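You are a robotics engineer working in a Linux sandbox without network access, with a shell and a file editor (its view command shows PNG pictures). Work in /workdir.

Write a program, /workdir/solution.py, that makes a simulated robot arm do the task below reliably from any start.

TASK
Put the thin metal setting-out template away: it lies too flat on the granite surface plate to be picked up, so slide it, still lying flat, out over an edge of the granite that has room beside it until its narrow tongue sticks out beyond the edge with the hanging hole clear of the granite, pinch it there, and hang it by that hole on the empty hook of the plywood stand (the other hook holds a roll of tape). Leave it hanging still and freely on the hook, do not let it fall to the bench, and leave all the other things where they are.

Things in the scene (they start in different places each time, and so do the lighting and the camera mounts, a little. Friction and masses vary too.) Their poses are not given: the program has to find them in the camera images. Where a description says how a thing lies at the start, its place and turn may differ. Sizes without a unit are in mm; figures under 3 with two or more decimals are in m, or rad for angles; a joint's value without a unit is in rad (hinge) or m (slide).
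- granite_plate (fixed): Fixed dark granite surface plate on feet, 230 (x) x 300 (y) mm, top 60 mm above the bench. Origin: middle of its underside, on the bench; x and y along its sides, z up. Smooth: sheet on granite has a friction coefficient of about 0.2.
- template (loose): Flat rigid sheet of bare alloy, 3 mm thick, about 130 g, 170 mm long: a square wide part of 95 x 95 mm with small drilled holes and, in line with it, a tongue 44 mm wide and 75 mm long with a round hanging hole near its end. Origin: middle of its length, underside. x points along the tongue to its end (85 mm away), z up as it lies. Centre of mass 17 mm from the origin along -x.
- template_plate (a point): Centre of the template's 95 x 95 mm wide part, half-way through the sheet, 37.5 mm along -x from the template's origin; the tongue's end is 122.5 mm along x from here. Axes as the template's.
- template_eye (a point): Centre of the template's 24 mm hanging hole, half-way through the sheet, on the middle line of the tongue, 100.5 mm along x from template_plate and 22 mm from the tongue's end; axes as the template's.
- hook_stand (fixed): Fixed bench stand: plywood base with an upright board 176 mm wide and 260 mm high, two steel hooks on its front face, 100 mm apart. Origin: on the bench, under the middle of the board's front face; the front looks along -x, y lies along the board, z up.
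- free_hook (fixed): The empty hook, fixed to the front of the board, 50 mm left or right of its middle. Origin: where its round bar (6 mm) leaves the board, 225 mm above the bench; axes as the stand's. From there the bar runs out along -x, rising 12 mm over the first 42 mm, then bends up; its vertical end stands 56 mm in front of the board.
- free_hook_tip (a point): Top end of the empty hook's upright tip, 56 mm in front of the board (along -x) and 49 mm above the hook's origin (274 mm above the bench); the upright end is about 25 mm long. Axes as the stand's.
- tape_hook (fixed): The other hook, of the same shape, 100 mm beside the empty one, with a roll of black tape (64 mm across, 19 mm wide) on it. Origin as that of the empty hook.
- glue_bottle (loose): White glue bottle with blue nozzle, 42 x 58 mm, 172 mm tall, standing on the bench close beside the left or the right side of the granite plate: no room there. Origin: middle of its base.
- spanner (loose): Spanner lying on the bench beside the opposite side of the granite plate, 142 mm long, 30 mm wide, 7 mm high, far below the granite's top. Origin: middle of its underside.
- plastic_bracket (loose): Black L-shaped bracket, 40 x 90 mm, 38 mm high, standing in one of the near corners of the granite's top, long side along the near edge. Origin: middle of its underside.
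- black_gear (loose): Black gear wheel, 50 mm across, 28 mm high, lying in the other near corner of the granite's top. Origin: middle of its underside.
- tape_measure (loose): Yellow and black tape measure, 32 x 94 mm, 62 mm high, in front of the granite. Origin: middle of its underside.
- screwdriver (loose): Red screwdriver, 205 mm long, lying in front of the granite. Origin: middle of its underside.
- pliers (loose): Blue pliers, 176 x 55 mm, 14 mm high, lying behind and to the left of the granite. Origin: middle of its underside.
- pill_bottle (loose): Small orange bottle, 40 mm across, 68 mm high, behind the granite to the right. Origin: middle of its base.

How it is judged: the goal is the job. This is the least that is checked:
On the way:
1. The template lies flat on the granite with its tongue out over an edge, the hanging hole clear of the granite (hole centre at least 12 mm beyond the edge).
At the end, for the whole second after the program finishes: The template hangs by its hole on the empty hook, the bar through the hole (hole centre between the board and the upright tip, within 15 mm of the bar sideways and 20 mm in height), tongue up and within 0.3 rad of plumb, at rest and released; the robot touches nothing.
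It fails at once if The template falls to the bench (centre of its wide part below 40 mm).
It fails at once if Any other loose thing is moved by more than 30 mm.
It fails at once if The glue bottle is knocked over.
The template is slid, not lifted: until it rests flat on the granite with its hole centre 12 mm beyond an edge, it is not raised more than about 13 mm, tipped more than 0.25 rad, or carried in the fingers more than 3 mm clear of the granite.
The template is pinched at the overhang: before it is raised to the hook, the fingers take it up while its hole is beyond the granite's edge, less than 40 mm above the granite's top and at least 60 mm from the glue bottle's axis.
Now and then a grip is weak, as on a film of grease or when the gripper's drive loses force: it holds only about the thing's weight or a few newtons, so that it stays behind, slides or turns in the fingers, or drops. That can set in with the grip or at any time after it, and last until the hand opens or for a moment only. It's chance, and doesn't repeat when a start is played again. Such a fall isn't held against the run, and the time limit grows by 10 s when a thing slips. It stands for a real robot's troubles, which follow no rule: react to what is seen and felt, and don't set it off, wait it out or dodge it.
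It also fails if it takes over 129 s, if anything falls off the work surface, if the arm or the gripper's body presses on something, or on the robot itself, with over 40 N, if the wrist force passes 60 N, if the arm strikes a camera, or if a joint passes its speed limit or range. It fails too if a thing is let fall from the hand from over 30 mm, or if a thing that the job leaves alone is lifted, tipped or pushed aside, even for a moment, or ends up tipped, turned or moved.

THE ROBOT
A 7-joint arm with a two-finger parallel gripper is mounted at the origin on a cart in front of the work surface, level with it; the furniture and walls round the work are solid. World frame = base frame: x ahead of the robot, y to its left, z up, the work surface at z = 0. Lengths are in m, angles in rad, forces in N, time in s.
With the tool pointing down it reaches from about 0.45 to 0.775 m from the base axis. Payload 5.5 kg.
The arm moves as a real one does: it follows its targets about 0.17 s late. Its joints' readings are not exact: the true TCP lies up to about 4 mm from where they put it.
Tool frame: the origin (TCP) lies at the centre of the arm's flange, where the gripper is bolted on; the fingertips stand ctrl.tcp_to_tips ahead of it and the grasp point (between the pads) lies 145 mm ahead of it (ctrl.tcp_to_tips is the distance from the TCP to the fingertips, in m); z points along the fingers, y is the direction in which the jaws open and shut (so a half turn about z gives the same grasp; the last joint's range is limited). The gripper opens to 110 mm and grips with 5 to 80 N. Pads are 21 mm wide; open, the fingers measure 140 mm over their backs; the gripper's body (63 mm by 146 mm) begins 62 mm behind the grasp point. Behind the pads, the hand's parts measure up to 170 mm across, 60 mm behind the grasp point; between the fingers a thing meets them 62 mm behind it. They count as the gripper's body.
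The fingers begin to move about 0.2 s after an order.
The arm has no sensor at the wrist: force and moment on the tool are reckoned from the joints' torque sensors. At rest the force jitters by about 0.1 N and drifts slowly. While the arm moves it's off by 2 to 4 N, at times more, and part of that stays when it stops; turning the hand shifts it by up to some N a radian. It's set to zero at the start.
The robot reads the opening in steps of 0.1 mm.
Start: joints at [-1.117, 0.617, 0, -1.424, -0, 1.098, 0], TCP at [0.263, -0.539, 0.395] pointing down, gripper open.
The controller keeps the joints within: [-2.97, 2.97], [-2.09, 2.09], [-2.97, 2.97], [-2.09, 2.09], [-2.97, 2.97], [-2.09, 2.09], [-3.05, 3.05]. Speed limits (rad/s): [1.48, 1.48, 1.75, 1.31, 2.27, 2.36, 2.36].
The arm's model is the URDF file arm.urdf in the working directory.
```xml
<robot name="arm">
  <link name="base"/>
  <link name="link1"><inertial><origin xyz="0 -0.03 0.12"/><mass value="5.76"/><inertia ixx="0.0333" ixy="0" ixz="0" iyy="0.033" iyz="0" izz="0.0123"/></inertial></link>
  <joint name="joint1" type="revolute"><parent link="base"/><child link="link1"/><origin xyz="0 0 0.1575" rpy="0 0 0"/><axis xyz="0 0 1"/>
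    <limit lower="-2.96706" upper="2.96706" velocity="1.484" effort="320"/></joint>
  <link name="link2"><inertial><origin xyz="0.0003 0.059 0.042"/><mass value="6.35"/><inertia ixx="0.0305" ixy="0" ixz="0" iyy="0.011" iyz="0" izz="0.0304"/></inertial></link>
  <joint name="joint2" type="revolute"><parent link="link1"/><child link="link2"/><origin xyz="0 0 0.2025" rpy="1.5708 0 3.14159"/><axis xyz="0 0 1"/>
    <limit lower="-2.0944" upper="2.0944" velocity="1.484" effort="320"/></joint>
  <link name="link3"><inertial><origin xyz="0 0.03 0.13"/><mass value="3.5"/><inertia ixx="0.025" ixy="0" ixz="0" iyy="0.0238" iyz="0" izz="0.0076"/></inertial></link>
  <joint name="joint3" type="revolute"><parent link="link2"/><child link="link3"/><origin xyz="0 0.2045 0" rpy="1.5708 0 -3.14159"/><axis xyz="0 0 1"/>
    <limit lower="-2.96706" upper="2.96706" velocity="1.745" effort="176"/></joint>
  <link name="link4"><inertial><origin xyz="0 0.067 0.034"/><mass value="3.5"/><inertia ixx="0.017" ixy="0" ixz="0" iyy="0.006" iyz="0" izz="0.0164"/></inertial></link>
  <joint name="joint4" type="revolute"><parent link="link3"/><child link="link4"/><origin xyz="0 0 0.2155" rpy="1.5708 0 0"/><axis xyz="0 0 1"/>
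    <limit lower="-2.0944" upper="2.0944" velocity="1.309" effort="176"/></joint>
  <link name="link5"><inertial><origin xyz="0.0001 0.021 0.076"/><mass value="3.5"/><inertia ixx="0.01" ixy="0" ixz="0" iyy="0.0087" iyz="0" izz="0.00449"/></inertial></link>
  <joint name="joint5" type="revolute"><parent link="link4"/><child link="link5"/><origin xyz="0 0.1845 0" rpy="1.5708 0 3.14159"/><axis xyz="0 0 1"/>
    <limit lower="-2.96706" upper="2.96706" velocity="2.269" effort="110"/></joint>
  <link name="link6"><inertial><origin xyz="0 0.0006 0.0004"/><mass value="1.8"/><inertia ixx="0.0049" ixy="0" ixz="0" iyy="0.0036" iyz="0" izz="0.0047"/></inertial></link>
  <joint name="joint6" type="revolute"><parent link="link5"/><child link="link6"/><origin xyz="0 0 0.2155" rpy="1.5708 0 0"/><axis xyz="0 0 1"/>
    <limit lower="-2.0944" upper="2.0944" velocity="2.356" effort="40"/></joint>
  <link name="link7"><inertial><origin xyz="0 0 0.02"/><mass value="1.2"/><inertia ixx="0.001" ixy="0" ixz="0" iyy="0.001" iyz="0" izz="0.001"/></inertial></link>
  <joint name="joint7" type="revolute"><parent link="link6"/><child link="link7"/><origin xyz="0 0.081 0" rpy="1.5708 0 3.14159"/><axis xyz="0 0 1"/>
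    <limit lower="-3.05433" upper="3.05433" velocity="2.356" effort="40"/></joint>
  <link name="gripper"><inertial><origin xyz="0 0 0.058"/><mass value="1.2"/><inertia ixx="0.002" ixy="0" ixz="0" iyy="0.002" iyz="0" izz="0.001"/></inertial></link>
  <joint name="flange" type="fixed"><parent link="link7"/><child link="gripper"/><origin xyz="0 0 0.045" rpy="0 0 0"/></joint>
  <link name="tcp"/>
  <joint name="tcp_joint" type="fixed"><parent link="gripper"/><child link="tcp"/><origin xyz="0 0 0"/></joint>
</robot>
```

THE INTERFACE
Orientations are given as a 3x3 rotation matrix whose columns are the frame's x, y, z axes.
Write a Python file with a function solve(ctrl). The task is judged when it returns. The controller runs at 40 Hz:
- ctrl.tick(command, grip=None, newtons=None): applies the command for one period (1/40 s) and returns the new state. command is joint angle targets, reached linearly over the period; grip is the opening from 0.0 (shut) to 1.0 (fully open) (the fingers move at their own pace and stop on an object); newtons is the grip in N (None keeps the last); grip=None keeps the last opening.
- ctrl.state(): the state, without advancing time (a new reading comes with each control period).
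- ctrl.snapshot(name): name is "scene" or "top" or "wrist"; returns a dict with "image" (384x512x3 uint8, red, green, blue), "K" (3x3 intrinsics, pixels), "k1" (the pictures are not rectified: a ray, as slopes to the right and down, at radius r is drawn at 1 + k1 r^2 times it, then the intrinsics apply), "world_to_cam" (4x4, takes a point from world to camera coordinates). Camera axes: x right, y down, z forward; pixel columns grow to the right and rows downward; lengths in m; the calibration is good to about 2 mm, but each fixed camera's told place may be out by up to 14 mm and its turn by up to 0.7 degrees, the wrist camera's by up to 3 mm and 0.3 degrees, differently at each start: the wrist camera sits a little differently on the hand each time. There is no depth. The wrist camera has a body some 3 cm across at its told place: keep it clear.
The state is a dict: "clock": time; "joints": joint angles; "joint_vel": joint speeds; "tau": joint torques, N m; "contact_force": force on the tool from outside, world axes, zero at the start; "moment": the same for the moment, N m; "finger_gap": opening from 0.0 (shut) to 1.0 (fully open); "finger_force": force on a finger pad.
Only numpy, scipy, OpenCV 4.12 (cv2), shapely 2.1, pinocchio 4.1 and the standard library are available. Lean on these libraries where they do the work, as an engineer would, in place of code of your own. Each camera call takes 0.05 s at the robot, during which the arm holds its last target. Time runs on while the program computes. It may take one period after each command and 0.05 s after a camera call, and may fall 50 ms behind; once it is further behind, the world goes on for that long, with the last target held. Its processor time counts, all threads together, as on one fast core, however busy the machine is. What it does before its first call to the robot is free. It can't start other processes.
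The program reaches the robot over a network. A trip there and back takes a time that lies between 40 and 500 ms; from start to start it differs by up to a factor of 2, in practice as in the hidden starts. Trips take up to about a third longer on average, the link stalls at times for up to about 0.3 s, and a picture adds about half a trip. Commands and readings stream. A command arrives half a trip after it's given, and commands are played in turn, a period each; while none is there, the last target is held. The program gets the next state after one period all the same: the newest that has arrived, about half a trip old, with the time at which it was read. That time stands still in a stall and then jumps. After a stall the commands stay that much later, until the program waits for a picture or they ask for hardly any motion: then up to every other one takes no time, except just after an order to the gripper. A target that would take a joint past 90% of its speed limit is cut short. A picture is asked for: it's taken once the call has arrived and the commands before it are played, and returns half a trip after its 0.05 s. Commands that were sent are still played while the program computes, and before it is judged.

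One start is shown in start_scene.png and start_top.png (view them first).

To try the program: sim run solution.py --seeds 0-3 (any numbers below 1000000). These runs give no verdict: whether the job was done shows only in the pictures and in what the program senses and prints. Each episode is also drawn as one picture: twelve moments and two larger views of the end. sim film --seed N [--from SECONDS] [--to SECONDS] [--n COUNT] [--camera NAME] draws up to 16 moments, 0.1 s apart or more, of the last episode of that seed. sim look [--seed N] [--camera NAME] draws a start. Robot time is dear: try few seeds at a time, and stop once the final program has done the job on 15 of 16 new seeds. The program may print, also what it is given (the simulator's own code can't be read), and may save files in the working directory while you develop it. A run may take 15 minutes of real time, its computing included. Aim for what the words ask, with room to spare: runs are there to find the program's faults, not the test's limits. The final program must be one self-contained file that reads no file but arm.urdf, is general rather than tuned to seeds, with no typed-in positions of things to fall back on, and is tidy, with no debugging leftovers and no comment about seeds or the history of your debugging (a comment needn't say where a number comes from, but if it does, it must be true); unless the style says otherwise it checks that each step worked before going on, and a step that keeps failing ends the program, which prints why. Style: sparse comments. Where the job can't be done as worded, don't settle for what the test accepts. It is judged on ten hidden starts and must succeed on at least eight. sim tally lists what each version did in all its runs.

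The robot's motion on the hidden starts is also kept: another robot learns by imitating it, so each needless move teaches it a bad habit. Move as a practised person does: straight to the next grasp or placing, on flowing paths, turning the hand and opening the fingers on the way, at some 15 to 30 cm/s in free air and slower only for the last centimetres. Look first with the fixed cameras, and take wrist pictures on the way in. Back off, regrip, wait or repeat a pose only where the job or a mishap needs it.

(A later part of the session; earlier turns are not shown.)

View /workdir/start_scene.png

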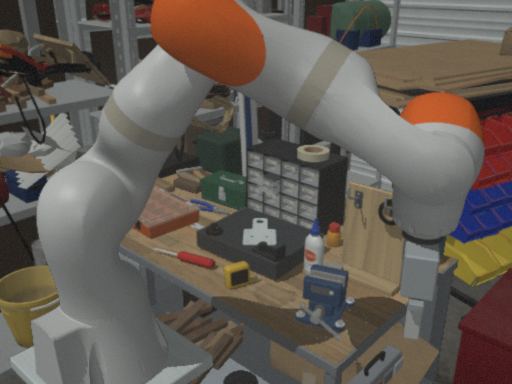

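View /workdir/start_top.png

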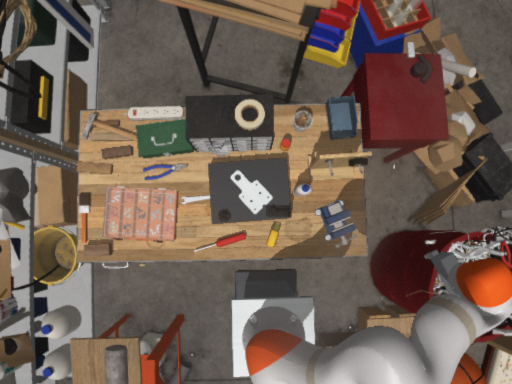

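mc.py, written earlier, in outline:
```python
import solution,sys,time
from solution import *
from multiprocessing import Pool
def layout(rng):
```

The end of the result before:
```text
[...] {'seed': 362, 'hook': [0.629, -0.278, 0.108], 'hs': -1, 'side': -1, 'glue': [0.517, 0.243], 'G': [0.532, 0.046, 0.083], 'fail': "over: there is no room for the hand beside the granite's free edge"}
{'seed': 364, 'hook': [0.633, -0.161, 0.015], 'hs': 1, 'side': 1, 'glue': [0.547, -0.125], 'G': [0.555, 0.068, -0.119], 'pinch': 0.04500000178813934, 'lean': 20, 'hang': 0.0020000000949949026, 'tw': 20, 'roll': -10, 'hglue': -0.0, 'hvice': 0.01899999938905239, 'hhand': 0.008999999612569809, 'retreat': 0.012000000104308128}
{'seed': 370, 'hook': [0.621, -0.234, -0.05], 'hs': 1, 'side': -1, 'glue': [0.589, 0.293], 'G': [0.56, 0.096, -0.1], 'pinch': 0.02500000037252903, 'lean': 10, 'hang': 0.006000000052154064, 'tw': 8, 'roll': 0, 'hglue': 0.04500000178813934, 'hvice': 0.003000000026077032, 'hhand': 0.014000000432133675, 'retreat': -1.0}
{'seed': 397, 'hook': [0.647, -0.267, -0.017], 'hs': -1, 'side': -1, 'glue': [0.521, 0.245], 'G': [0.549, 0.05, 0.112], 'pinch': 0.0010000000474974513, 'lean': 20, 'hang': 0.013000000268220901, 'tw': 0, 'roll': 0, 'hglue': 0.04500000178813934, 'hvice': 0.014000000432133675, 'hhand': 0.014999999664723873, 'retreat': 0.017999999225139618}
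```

```bash
cd /workdir; cat > t15.py <<'E'
from mc import *
names=['fL','fR','body','cam','l7','wrist']
for seed in (69,73,81,97,101,110,123,124,134,163,170,174,197,217,220,236,259,274,362):
    sc,sheet=layout(np.random.default_rng(seed)); ob=sc.obstacles(); n=len(sc.clutter)
    groups=dict(corner=sc.clutter[7:-1-len(sc.V)],vice=sc.V,board=ob[n:n+144],hook2=ob[n+144:n+153],tape=ob[n+153:n+165],wall=ob[n+165:-9],hook=ob[-9:])
    x,skew=grid(np.arange(-0.03,0.066,0.005),np.arange(-0.3,0.76,0.15)).T; side=-1; zero=0*x
    plates=np.c_[apply(sc.granite,np.c_[x,zero,zero+LYING_Z]),heading(sc.granite)+side*(np.pi/2+skew),zero,zero]; sheets=shifted(plates,-PLATE_X)
    sheets[:,:3]+=np.outer(0.008-finger_room(sc,sheets),side*sc.granite[:3,1]); cs=sheet_clearance(sheets,ob); sk=hand_clearance(skim_grip(-.072).hands(sheets),.105,ob)
    print(seed,end=' ')
    for lean in (-10,0,20):
        room=np.minimum(cs,pinch_room(sc,sheets,lean*DEG)); i=room.argmax(); h=pinch_grip(lean*DEG).hands(sheets[i]); H=hand_frames(h)
        L=[(clearance(H,hand_solids(.058)[j:j+1],o)[0],names[j],gn) for j in range(6) for gn,o in groups.items()]+[(cs[i],'T','')]
        print(f'| {lean}: {room[i]*1e3:.0f} skim {sk[i]*1e3:.0f} x{x[i]*1e3:.0f} s{skew[i]:.2f}',' '.join(f'{a*1e3:.0f}{b}-{c}' for a,b,c in sorted(L)[:2]),end=' ')
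    print()
E
python t15.py
```

```text
69 | -10: 13 skim -7 x0 s0.75 13T- 22body-tape | 0: 13 skim -7 x0 s0.75 13T- 27wrist-hook2 | 20: 24 skim -5 x20 s0.75 24cam-vice 27body-vice 
73 | -10: 10 skim -5 x5 s0.45 13body-board 13T- | 0: 6 skim -1 x-10 s0.75 6T- 15fL-vice | 20: 6 skim -18 x30 s0.75 6body-vice 14l7-hook 
81 | -10: 16 skim -3 x5 s0.75 17T- 23body-tape | 0: 16 skim -3 x5 s0.75 17T- 23body-vice | 20: 16 skim -14 x40 s0.75 17body-vice 24cam-vice 
97 | -10: 18 skim 3 x15 s0.30 20body-board 21l7-hook | 0: 9 skim -4 x-5 s0.75 9T- 25body-vice | 20: 23 skim -6 x35 s0.75 23body-vice 24cam-vice 
101 | -10: -2 skim -19 x-20 s0.75 -2T- 2body-tape | 0: -1 skim -21 x-15 s0.75 2T- 5l7-hook2 | 20: 13 skim -32 x0 s0.75 13T- 14body-vice 
110 | -10: 9 skim -4 x5 s0.30 9body-board 13T- | 0: 1 skim -1 x-15 s0.75 2T- 16wrist-hook | 20: 24 skim -8 x15 s0.75 24T- 24cam-vice 
123 | -10: 13 skim -7 x0 s0.75 13T- 15body-tape | 0: 13 skim -7 x0 s0.75 13T- 27wrist-hook2 | 20: 20 skim -16 x25 s0.75 20body-vice 24cam-vice 
124 | -10: 17 skim -1 x10 s0.45 17T- 18body-tape | 0: 16 skim -3 x5 s0.75 17T- 27wrist-hook2 | 20: 24 skim 4 x15 s0.75 24T- 26cam-vice 
134 | -10: 5 skim -3 x-5 s0.15 5body-board 10body-tape | 0: 2 skim -7 x-5 s0.75 2T- 15fR-corner | 20: 15 skim -23 x20 s0.75 17fR-corner 22T- 
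163 | -10: 6 skim -5 x-10 s0.75 6T- 13wrist-hook2 | 0: 6 skim -5 x-10 s0.75 6T- 17fL-vice | 20: 7 skim -32 x35 s0.75 7body-vice 12T- 
170 | -10: 11 skim -1 x0 s0.30 11T- 13fR-corner | 0: 8 skim -3 x-5 s0.15 8body-tape 10body-board | 20: 10 skim -2 x5 s0.75 10T- 14fR-corner 
174 | -10: 14 skim -3 x5 s0.75 17T- 20body-tape | 0: 13 skim -3 x5 s0.75 17T- 26body-vice | 20: 23 skim -6 x20 s0.60 24body-vice 24cam-vice 
197 | -10: 8 skim -6 x0 s0.15 9T- 12cam-tape | 0: 6 skim -3 x-10 s0.75 6T- 7body-tape | 20: 9 skim -6 x-5 s0.75 9T- 24cam-vice 
217 | -10: 13 skim 3 x10 s0.45 13body-board 16fR-corner | 0: 11 skim -1 x0 s0.30 11l7-hook 11T- | 20: 13 skim 3 x10 s0.75 13fR-corner 15T- 
220 | -10: 3 skim -5 x-5 s0.30 3T- 4body-board | 0: 1 skim -1 x-15 s0.75 2T- 7l7-hook | 20: 14 skim -12 x5 s0.60 14body-vice 15T- 
236 | -10: 16 skim 0 x5 s0.30 16T- 17fR-corner | 0: 7 skim -2 x-15 s0.00 7T- 8l7-hook | 20: 17 skim 2 x20 s0.75 17fR-corner 20T- 
259 | -10: 13 skim -7 x0 s0.75 13T- 22wrist-hook2 | 0: 13 skim -7 x0 s0.75 13T- 28wrist-hook2 | 20: 24 skim -12 x30 s0.75 24cam-vice 27body-vice 
274 | -10: 13 skim -7 x0 s0.75 13T- 21wrist-hook2 | 0: 16 skim -3 x5 s0.75 17T- 28body-vice | 20: 24 skim -22 x45 s0.75 24cam-vice 26T- 
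362 | -10: 4 skim -3 x-15 s0.00 7T- 8body-board | 0: 2 skim -7 x-5 s0.75 2T- 15fR-corner | 20: 8 skim -30 x35 s0.75 8body-vice 11T-
```

```bash
cd /workdir && wc -l solution.py && sed -n 1,420p solution.py
```

```bash
cd /workdir && sed -n 420,780p solution.py
```

```bash
cd /workdir && sed -n 780,1200p solution.py; cat mc.py; cat wrap.py; sim tally
```

```text
1118 solution.py
"""Slide the template over an edge of the granite, pinch its tongue and hang it on the empty hook."""
import cv2
import numpy as np
import pinocchio as pin
import shapely
import shapely.affinity
from scipy.interpolate import BSpline
from scipy.optimize import least_squares
from scipy.spatial.transform import Rotation

cv2.setNumThreads(1)
MM = 1e-3
DEG = np.pi / 180
PERIOD = 1 / 40

# The template's frame has its origin at the eye, half-way through the sheet, and x along the tongue.
SHEET = 3 * MM
EYE_RADIUS = 12 * MM
TONGUE_WIDTH = 44 * MM
PLATE_WIDTH = 95 * MM
PLATE_X = -100.5 * MM
REAR_X = -148 * MM
OUTLINE = shapely.union(shapely.box(REAR_X, -0.0475, -0.053, 0.0475), shapely.box(-0.06, -0.022, 0.022, 0.022))

GRANITE_HALF = np.array([0.115, 0.15])
GRANITE_TOP = 0.06
SLAB = shapely.box(*-GRANITE_HALF, *GRANITE_HALF)
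LYING_Z = GRANITE_TOP + SHEET / 2
HOOK_Z = 0.225
HOOK_LINE = np.array([[-4, 0, 1.1], [-42, 0, 12], [-50.5, 0, 16], [-56, 0, 25], [-56, 0, 45.5]]) * MM
BAR_SLOPE = 12 / 42
BAR_RADIUS = 3 * MM
WORKSPACE = np.array([[0.35, -0.5], [0.8, 0.5]])

# The hand's frame has the tool's axes and its origin at the grasp point; the camera is on its -x side.
GRASP_REACH = 0.145
WRIST_BACK = 0.271
TIP = 12.5 * MM
FULL_GAP = 0.11
JOINT_RANGE = np.array([2.97, 2.09, 2.97, 2.09, 2.97, 2.09, 3.05])
JOINT_SPEED = np.array([1.48, 1.48, 1.75, 1.31, 2.27, 2.36, 2.36])
SHOULDER = np.array([0, 0, 0.36])
SHORTEST_REACH = 0.42  # shoulder to wrist, just inside the elbow's range
KNOCK = 35.0  # N
ELBOW = -0.6  # joint 3: an elbow leaning left keeps the wrist off its singularity at the hook


class Failure(Exception):
    """The job cannot go on."""


# ---------------------------------------------------------------- geometry

def frames(poses):
    """Rows of (x, y, z, yaw, roll, pitch) as 4x4 matrices."""
    poses = np.reshape(poses, (-1, 6))
    T = np.tile(np.eye(4), (len(poses), 1, 1))
    T[:, :3, :3] = Rotation.from_euler("ZXY", poses[:, 3:]).as_matrix()
    T[:, :3, 3] = poses[:, :3]
    return T


def frame(x=0.0, y=0.0, z=0.0, yaw=0.0, roll=0.0, pitch=0.0):
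    return frames([x, y, z, yaw, roll, pitch])[0]


def hand_frames(hands):
    """A hand pose is (x, y, z, yaw, roll, lean): the camera's side faces yaw, and the fingers lean that way."""
    return frames(np.multiply(hands, [1, 1, 1, 1, 1, -1]) + [0, 0, 0, 0, 0, np.pi])


def apply(T, points):
    return np.asarray(points) @ T[:3, :3].T + T[:3, 3]


def between(A, B):
    return np.linalg.solve(A, B)


def heading(T):
    return np.arctan2(T[1, 0], T[0, 0])


def pose_of(T, *more):
    return np.r_[T[:3, 3], Rotation.from_matrix(T[:3, :3]).as_euler("ZXY"), more]


def flat_pose(T):
    return np.r_[T[:3, 3], heading(T), 0, 0]


def shifted(sheets, x):
    """Flat poses moved along their own x."""
    sheets = np.array(sheets)
    sheets[..., 0] += x * np.cos(sheets[..., 3])
    sheets[..., 1] += x * np.sin(sheets[..., 3])
    return sheets


def raised(pose, z):
    return pose + np.array([0, 0, z, 0, 0, 0])


def unit(v):
    return v / np.linalg.norm(v, axis=-1, keepdims=True)


def grid(*axes):
    return np.stack(np.meshgrid(*axes, indexing="ij"), -1).reshape(-1, len(axes)).astype(float)


def rim(shape, step, z=0.0):
    xy = shapely.get_coordinates(shapely.line_interpolate_point(shape.boundary, np.arange(0, shape.length, step)))
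    return np.c_[xy, np.full(len(xy), z)]


def ring(radius, z, count=8):
    angle = np.arange(count) * 2 * np.pi / count
    return np.c_[radius * np.cos(angle), radius * np.sin(angle), np.full(count, z)]


def curve(*control, samples=30):
    """A smooth path from the first control point to the last that rounds the corners between."""
    degree = min(2, len(control) - 1)
    knots = np.r_[[0] * degree, np.linspace(0, 1, len(control) - degree + 1), [1] * degree]
    return BSpline(knots, np.array(np.broadcast_arrays(*control)), degree)(np.linspace(0, 1, samples))


# ---------------------------------------------------------------- pictures

class View:
    """A picture with its camera, and colour cues that tell the materials apart."""

    def __init__(self, shot):
        self.K, self.k1 = shot["K"], shot["k1"]
        self.pose = np.linalg.inv(shot["world_to_cam"])
        self.free = np.ones(shot["image"].shape[:2], np.float32)
        self.red, self.green, self.blue = r, g, b = cv2.split(shot["image"].astype(np.float32))
        self.grey = (r + g + b) / 3
        self.cool = b - r
        self.metal = np.clip(2 * b - r, 0, b)
        self.wood = np.clip(((r - b) / (r + b + 20) - 0.06) / 0.08, 0, 1)

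    def project(self, points):
        p = apply(np.linalg.inv(self.pose), points)
        slope = p[..., :2] / np.maximum(p[..., 2:], 1e-3)
        radius2 = np.minimum((slope ** 2).sum(-1, keepdims=True), 2.0)
        return slope * (1 + self.k1 * radius2) * self.K.diagonal()[:2] + self.K[:2, 2]

    def hide(self, points):
        cv2.fillConvexPoly(self.free, cv2.convexHull(self.project(points).round().astype(np.int32)), 0)


def sample(image, pixels):
    pixels = np.asarray(pixels, np.float32)
    return cv2.remap(image, pixels.reshape(-1, *pixels.shape[-2:]), None, cv2.INTER_LINEAR).reshape(pixels.shape[:-1])


def search(view, parts, low, high, yaws, step=3 * MM):
    """Best planar pose in a window for parts = [(cue image, points at one height, weight)], and its score."""
    pad = int(max(np.hypot(*points[:, :2].T).max() for _, points, _ in parts) / step) + 2
    nx, ny = (np.subtract(high, low) / step).astype(int) + 1
    xs, ys = low[0] + step * np.arange(-pad, nx + pad), low[1] + step * np.arange(-pad, ny + pad)
    pixels = {z: view.project(grid(xs, ys, [z])).reshape(len(xs), len(ys), 2) for z in {p[0, 2] for _, p, _ in parts}}
    maps = [sample(cue, pixels[points[0, 2]]) * np.float32(weight / len(points)) for cue, points, weight in parts]
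    best, best_score = None, -np.inf
    for yaw in yaws:
        turn = frame(yaw=yaw)
        score = np.zeros((nx, ny), np.float32)
        for cue_map, (_, points, _) in zip(maps, parts):
            for i, j in (apply(turn, points)[:, :2] / step).round().astype(int) + pad:
                score += cue_map[i:i + nx, j:j + ny]
        i, j = np.unravel_index(score.argmax(), score.shape)
        if score[i, j] > best_score:
            best, best_score = frame(xs[i + pad], ys[j + pad], 0, yaw), score[i, j]
    return best, best_score


# An edge model maps the camera's place in a thing's frame to rows of (point, tangent, outward direction).

def edge(start, end, outward, count):
    start, end = np.asarray(start, float), np.asarray(end, float)
    points = start + np.outer((np.arange(count) + 0.5) / count, end - start)
    return np.stack(np.broadcast_arrays(points, unit(end - start), np.asarray(outward, float)), 1)


def template_edges(camera):
    radial = ring(1, 0, 28)
    rows = [np.stack([EYE_RADIUS * radial, np.cross([0, 0, 1], radial), -radial], 1),
            edge((0.022, -0.012, 0), (0.022, 0.012, 0), (1, 0, 0), 8)]
    for s in (-1, 1):
        rows += [edge((-0.045, s * 0.022, 0), (0.012, s * 0.022, 0), (0, s, 0), 18),
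                 edge((-0.053, s * 0.03, 0), (-0.053, s * 0.04, 0), (1, 0, 0), 4),
                 edge((-0.14, s * 0.0475, 0), (-0.061, s * 0.0475, 0), (0, s, 0), 22),
                 edge((REAR_X, s * 0.009, 0), (REAR_X, s * 0.04, 0), (-1, 0, 0), 7)]
    rows = np.concatenate(rows)
    wall_seen = ((camera - rows[:, 0]) * rows[:, 2]).sum(1) > 0
    rows[:, 0, 2] = np.where(wall_seen, -1, 1) * np.sign(camera[2]) * SHEET / 2
    return rows


def granite_edges(camera):
    rows = []
    for normal in np.array([[1.0, 0], [0, 1], [-1, 0], [0, -1]]):
        middle, along = normal * GRANITE_HALF, normal[::-1] * (GRANITE_HALF - 0.01)
        if (camera[:2] - middle) @ normal < 0:
            rows.append(edge((*(middle - along), GRANITE_TOP), (*(middle + along), GRANITE_TOP), (*normal, 0), 40))
    return np.concatenate(rows)


def bar_edges(camera, line, counts):
    rows = []
    for start, end, count in zip(line, line[1:], counts):
        side = unit(np.cross(end - start, camera - start))
        rows += [edge(start + s * BAR_RADIUS * side, end + s * BAR_RADIUS * side, s * side, count) for s in (-1, 1)]
    sight = unit(camera - end)
    for angle in np.linspace(0.2, np.pi - 0.2, 8):
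        out = np.cos(angle) * side + np.sin(angle) * np.cross(sight, side)
        rows.append([[end + BAR_RADIUS * out, np.cross(sight, out), out]])
    return np.concatenate(rows)


def pad_edges(gap):
    rows = []
    for s in (-1, 1):
        face, back, w, heel = s * (gap / 2 - 0.2 * MM), s * (gap / 2 + 2.8 * MM), 10.5 * MM, -13.5 * MM
        rows += [edge((-w, back, heel), (-w, back, TIP), (-1, 0, 0), 12),
                 edge((-w, back, heel), (w, back, heel), (0, s, 0), 16),
                 edge((w, face, heel), (w, face, TIP), (1, 0, 0), 12),
                 edge((-w, face, TIP), (w, face, TIP), (0, -s, 0), 16)]
    return np.concatenate(rows)


def image_edges(view, model, pose):
    """The model's edge points in its own frame, with their pixels and outward image normals."""
    rows = model(between(pose, view.pose)[:3, 3])
    pixels, ahead, outside = (view.project(apply(pose, rows[:, 0] + offset))
                              for offset in (0, MM * rows[:, 1], MM * rows[:, 2]))
    normals = unit(ahead - pixels)[:, ::-1] * [1, -1]
    normals *= np.where((normals * (outside - pixels)).sum(1) < 0, -1, 1)[:, None]
    return rows[:, 0], pixels, normals


def edge_steps(view, cue, pixels, normals):
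    """How much the cue falls outwards across each pixel, and whether the view of it is clear."""
    clear = sample(view.free, pixels - 2 * normals) * sample(view.free, pixels + 2 * normals) > 0.99
    return (sample(cue, pixels - 0.75 * normals) - sample(cue, pixels + 0.75 * normals)) * clear, clear


def best_start(view, cue, model, trials):
    """The pose among similar trials (4x4) whose edges the picture supports best."""
    points, _, normals = image_edges(view, model, trials[len(trials) // 2])
    points, normals = (rows[::min(1 + len(trials) // 600, 3)] for rows in (points, normals))
    pixels = view.project(points @ trials[:, :3, :3].transpose(0, 2, 1) + trials[:, None, :3, 3])
    steps, _ = edge_steps(view, cv2.GaussianBlur(cue, (0, 0), 1.2), pixels, normals)
    return trials[np.clip(steps, -15, 30).sum(1).argmax()]


def fit(view, cue, model, prior, sigma, start=None, spans=(6, 3, 2)):
    """Fit a model's edges to a picture; sigma (x, y, z, yaw, roll, pitch) is in the prior's frame.

    Returns the pose and the share of the edge points in plain view that were matched.
    """
    sigma = np.r_[sigma, 0.3]
    loose = np.flatnonzero(sigma)

    def unpack(x):
        values = np.zeros(7)
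        values[loose] = x * sigma[loose]
        return prior @ frame(*values[:6]), values[6]

    def errors(x):
        pose, bloom = unpack(x)
        return ((view.project(apply(pose, points)) - found) * normals).sum(1) + bloom

    def residuals(x, scale):
        e = errors(x) / scale
        return np.r_[scale * np.sign(e) * np.sqrt(np.log1p(e ** 2)), 0.5 * x]

    pose = prior if start is None else start
    x = pose_of(between(prior, pose), 0)[loose] / sigma[loose]
    for span in spans:
        offsets = np.arange(-span, span + 0.1, 0.25)
        points, pixels, normals = image_edges(view, model, pose)
        steps, clear = edge_steps(view, cue, pixels[:, None] + offsets[:, None] * normals[:, None], normals[:, None])
        peak = (steps * (1 - 0.4 * (offsets / span) ** 2)).argmax(1)
        height = steps[np.arange(len(peak)), peak]
        visible = clear[:, len(offsets) // 2]
        good = visible & (height > 12)
        if good.sum() < 12:
            return pose, 0.0
        crest = (np.maximum(steps - 0.6 * height[:, None], 0) * (np.abs(offsets - offsets[peak, None]) < 1.6))[good]
        points, normals = points[good], normals[good]
        found = pixels[good] + (crest @ offsets / crest.sum(1))[:, None] * normals
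        x = x + least_squares(lambda dx: residuals(x + dx, max(0.6, span / 3)), 0 * x, method="lm", ftol=1e-3).x
        pose = unpack(x)[0]
    return pose, (np.abs(errors(x)) < 1).sum() / visible.sum()


# ---------------------------------------------------------------- finding things

def balls(pose, points, radius=0.0):
    """Obstacles are rows of (x, y, z, radius)."""
    points = apply(pose, points)
    return np.c_[points, np.full(len(points), radius)]


def find_granite(top):
    stone = (1 - top.wood) * (top.grey > 25)
    parts = [(stone, rim(SLAB.buffer(-0.008), 0.03, GRANITE_TOP), 1),
             (top.wood, rim(SLAB.buffer(0.008), 0.03, GRANITE_TOP), 1)]
    pose, score = search(top, parts, *WORKSPACE, np.arange(-0.4, 0.41, 0.08), 6 * MM)
    pose, share = fit(top, top.cool, granite_edges, pose, (0.02, 0.02, 0, 0.1, 0, 0), spans=(3, 1.5))
    if score < 1.5 or share < 0.5:
        raise Failure("the granite plate is not to be seen from above")
    return pose


def find_template(view, low, high, z):
    """The template's pose where it lies flat in a window, or None."""
    shine = np.minimum(view.metal / 220, 1) * view.free
    body = shapely.affinity.translate(OUTLINE, 0.063)
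    parts = [(shine, rim(body.buffer(-0.006), 0.02, z), 1), (shine, rim(body.buffer(0.007), 0.02, z), -1)]
    pose, score = search(view, parts, low, high, np.arange(-np.pi, np.pi, 6 * DEG), 4 * MM)
    span = 2 + 0.006 * view.K[0, 0] / (view.pose[2, 3] - z)
    pose, share = fit(view, view.metal, template_edges, pose @ frame(0.063, 0, z), (0.01, 0.01, 0, 0.1, 0, 0), spans=(span, span / 2, 2))
    return pose if score > 0.15 and share > 0.5 else None


def refine_template(view, guess, slack, turn=0.0):
    """The pose of the template lying flat within `slack` and `turn` of a guess, or None."""
    shifts, yaws = np.arange(-slack, slack + MM, 2 * MM), np.arange(-turn, turn + 0.01, 0.05)
    start = best_start(view, view.metal, template_edges, guess @ frames(grid(shifts, shifts, [0], yaws, [0], [0])))
    pose, share = fit(view, view.metal, template_edges, start, (0.01, 0.01, 0.004, 0.05, 0.003, 0.003), spans=(8, 4, 2))
    report("  refine", share, flat_pose(between(guess, pose)))
    return pose if share > 0.6 else None


def find_held(view, grip):
    """The template's pose in the fingers, allowing for some turning and sliding, or None."""
    turn, slide = grid(np.arange(-24, 25, 3) * DEG, np.arange(-12, 13, 2) * MM).T
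    changes = np.c_[PINCH_X + (slide - PINCH_X) * np.cos(turn), 0 * turn, (PINCH_X - slide) * np.sin(turn), 0 * turn, 0 * turn, turn]
    start = best_start(view, view.metal, template_edges, view.hand @ grip.sheet_in_hand() @ frames(changes))
    pose, share = fit(view, view.metal, template_edges, start, (0.003, 0.001, 0.002, 0.01, 0.01, 0.04))
    report("  held", share, pose_of(between(view.hand @ grip.sheet_in_hand(), pose)) / [MM, MM, MM, DEG, DEG, DEG])
    return pose if share > 0.5 else None


def find_hanging(view, hook):
    """The template's pose on the hook's bar, or None."""
    x, twist, roll, swing = grid(np.arange(-0.044, -0.003, 0.002), np.arange(-0.45, 0.46, 0.15), [-0.06, 0, 0.06], [-0.1, 0, 0.1]).T
    trials = hook @ frames(np.c_[x, 0 * x, seat_height(x), twist, roll, swing - np.pi / 2])
    start = best_start(view, view.metal, template_edges, trials)
    pose, share = fit(view, view.metal, template_edges, start, (0.003, 0.003, 0.003, 0.05, 0.1, 0.05))
    report("  hanging", share, between(hook, pose)[:3, 3], between(hook, pose)[:3, 0])
    return pose if share > 0.5 and on_hook(pose, hook) else None


def seat_height(x):
    """Height of the eye in the hook's frame when the template hangs at x on the bar."""
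    return (SHEET / 2 - x) * BAR_SLOPE + BAR_RADIUS - EYE_RADIUS


def on_hook(sheet, hook):
    local = between(hook, sheet)
    x, y, z = local[:3, 3]
    return -0.05 < x < 0.003 and abs(y) < 0.008 and -0.005 < z - seat_height(x) < 0.016 and local[2, 0] > np.cos(0.3)


def find_hook(top):
    """The empty hook's pose and its side of the board (+1 for left)."""
    black = np.clip((55 - top.grey) / 20, 0, 1) * (1 - top.wood)
    steel = np.clip((top.metal - 50) / 70, 0, 1)
    plank = top.wood * np.minimum(top.grey / 170, 1)
    found = []
    for side in (-1, 1):
        y = side * 0.05
        parts = [(black, grid([-0.014, -0.02], -y + np.linspace(-0.022, 0.022, 5), [0.232]), 1),
                 (steel, grid(np.linspace(-0.045, -0.009, 7), [y], [0.232]), 1),
                 (steel, grid(np.linspace(-0.045, -0.009, 4), [y - 0.009, y + 0.009], [0.232]), -1),
                 (steel, grid([-0.04, -0.046], [-y], [0.232]), 0.4),
                 (plank, grid([0.004, 0.01], np.linspace(-0.082, 0.082, 8), [0.26]), 1),
                 (top.grey / 200, grid([-0.004], np.linspace(-0.03, 0.03, 4), [0.26]), -0.4)]
        pose, _ = search(top, parts, *WORKSPACE, np.arange(-0.3, 0.31, 0.1), 4 * MM)
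        yaws = heading(pose) + np.arange(-0.1, 0.11, 0.02)
        found.append((*search(top, parts, pose[:2, 3] - 0.01, pose[:2, 3] + 0.01, yaws, 1.5 * MM), side))
    pose, score, side = max(found, key=lambda f: f[1])
    if score < 1.8:
        raise Failure("the hook stand is not to be seen from above")
    return pose @ frame(0, side * 0.05, HOOK_Z), side


def find_glue(top, granite):
    """The glue bottle as obstacles, and its side of the granite (+1 for left)."""
    nozzle = np.clip(((top.blue - top.green) / (top.blue + top.green + 20) - 0.12) / 0.15, 0, 1)
    parts = [(nozzle, ring(0.01, 0.14), 1), (nozzle, ring(0.022, 0.14), -1), (1 - top.wood, ring(0.016, 0.06), 0.5)]
    found = []
    for side in (-1, 1):
        middle = apply(granite, [0, side * (GRANITE_HALF[1] + 0.05), 0])[:2]
        found.append((*search(top, parts, middle - [0.12, 0.05], middle + [0.12, 0.05], [0], 2 * MM), side))
    pose, score, side = max(found, key=lambda f: f[1])
    if score < 0.9:
        raise Failure("the glue bottle is not to be seen from above")
    slices = (0.04, 0.029), (0.06, 0.029), (0.08, 0.029), (0.1, 0.026), (0.133, 0.016), (0.152, 0.009), (0.165, 0.007)
    return np.vstack([balls(pose, [[0, 0, z]], radius) for z, radius in slices]), side


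def find_bracket_and_gear(top, granite):
    stone = np.median(sample(top.grey, top.project(apply(granite, rim(SLAB.buffer(-0.015), 0.01, GRANITE_TOP)))))
    dark = np.clip(2.5 * (0.9 - top.grey / stone), 0, 1)
    things = ((shapely.box(-0.02, -0.045, 0.02, 0.045), 0.004, np.arange(-0.2, 0.21, 0.05), 0.038),
              (shapely.Point(0, 0).buffer(0.025), 0.008, np.zeros(1), 0.028))
    choices = []
    for sides in (-1, 1), (1, -1):
        found = []
        for (shape, inset, yaws, _), side in zip(things, sides):
            middle = apply(granite, [-0.08, side * 0.105, 0])[:2]
            parts = [(dark, rim(shape.buffer(-inset), 0.008, 0.07), 1), (dark, rim(shape.buffer(0.003), 0.008, 0.07), -1)]
            found.append(search(top, parts, middle - 0.035, middle + 0.035, heading(granite) + yaws, 1.5 * MM))
        choices.append(found)
```

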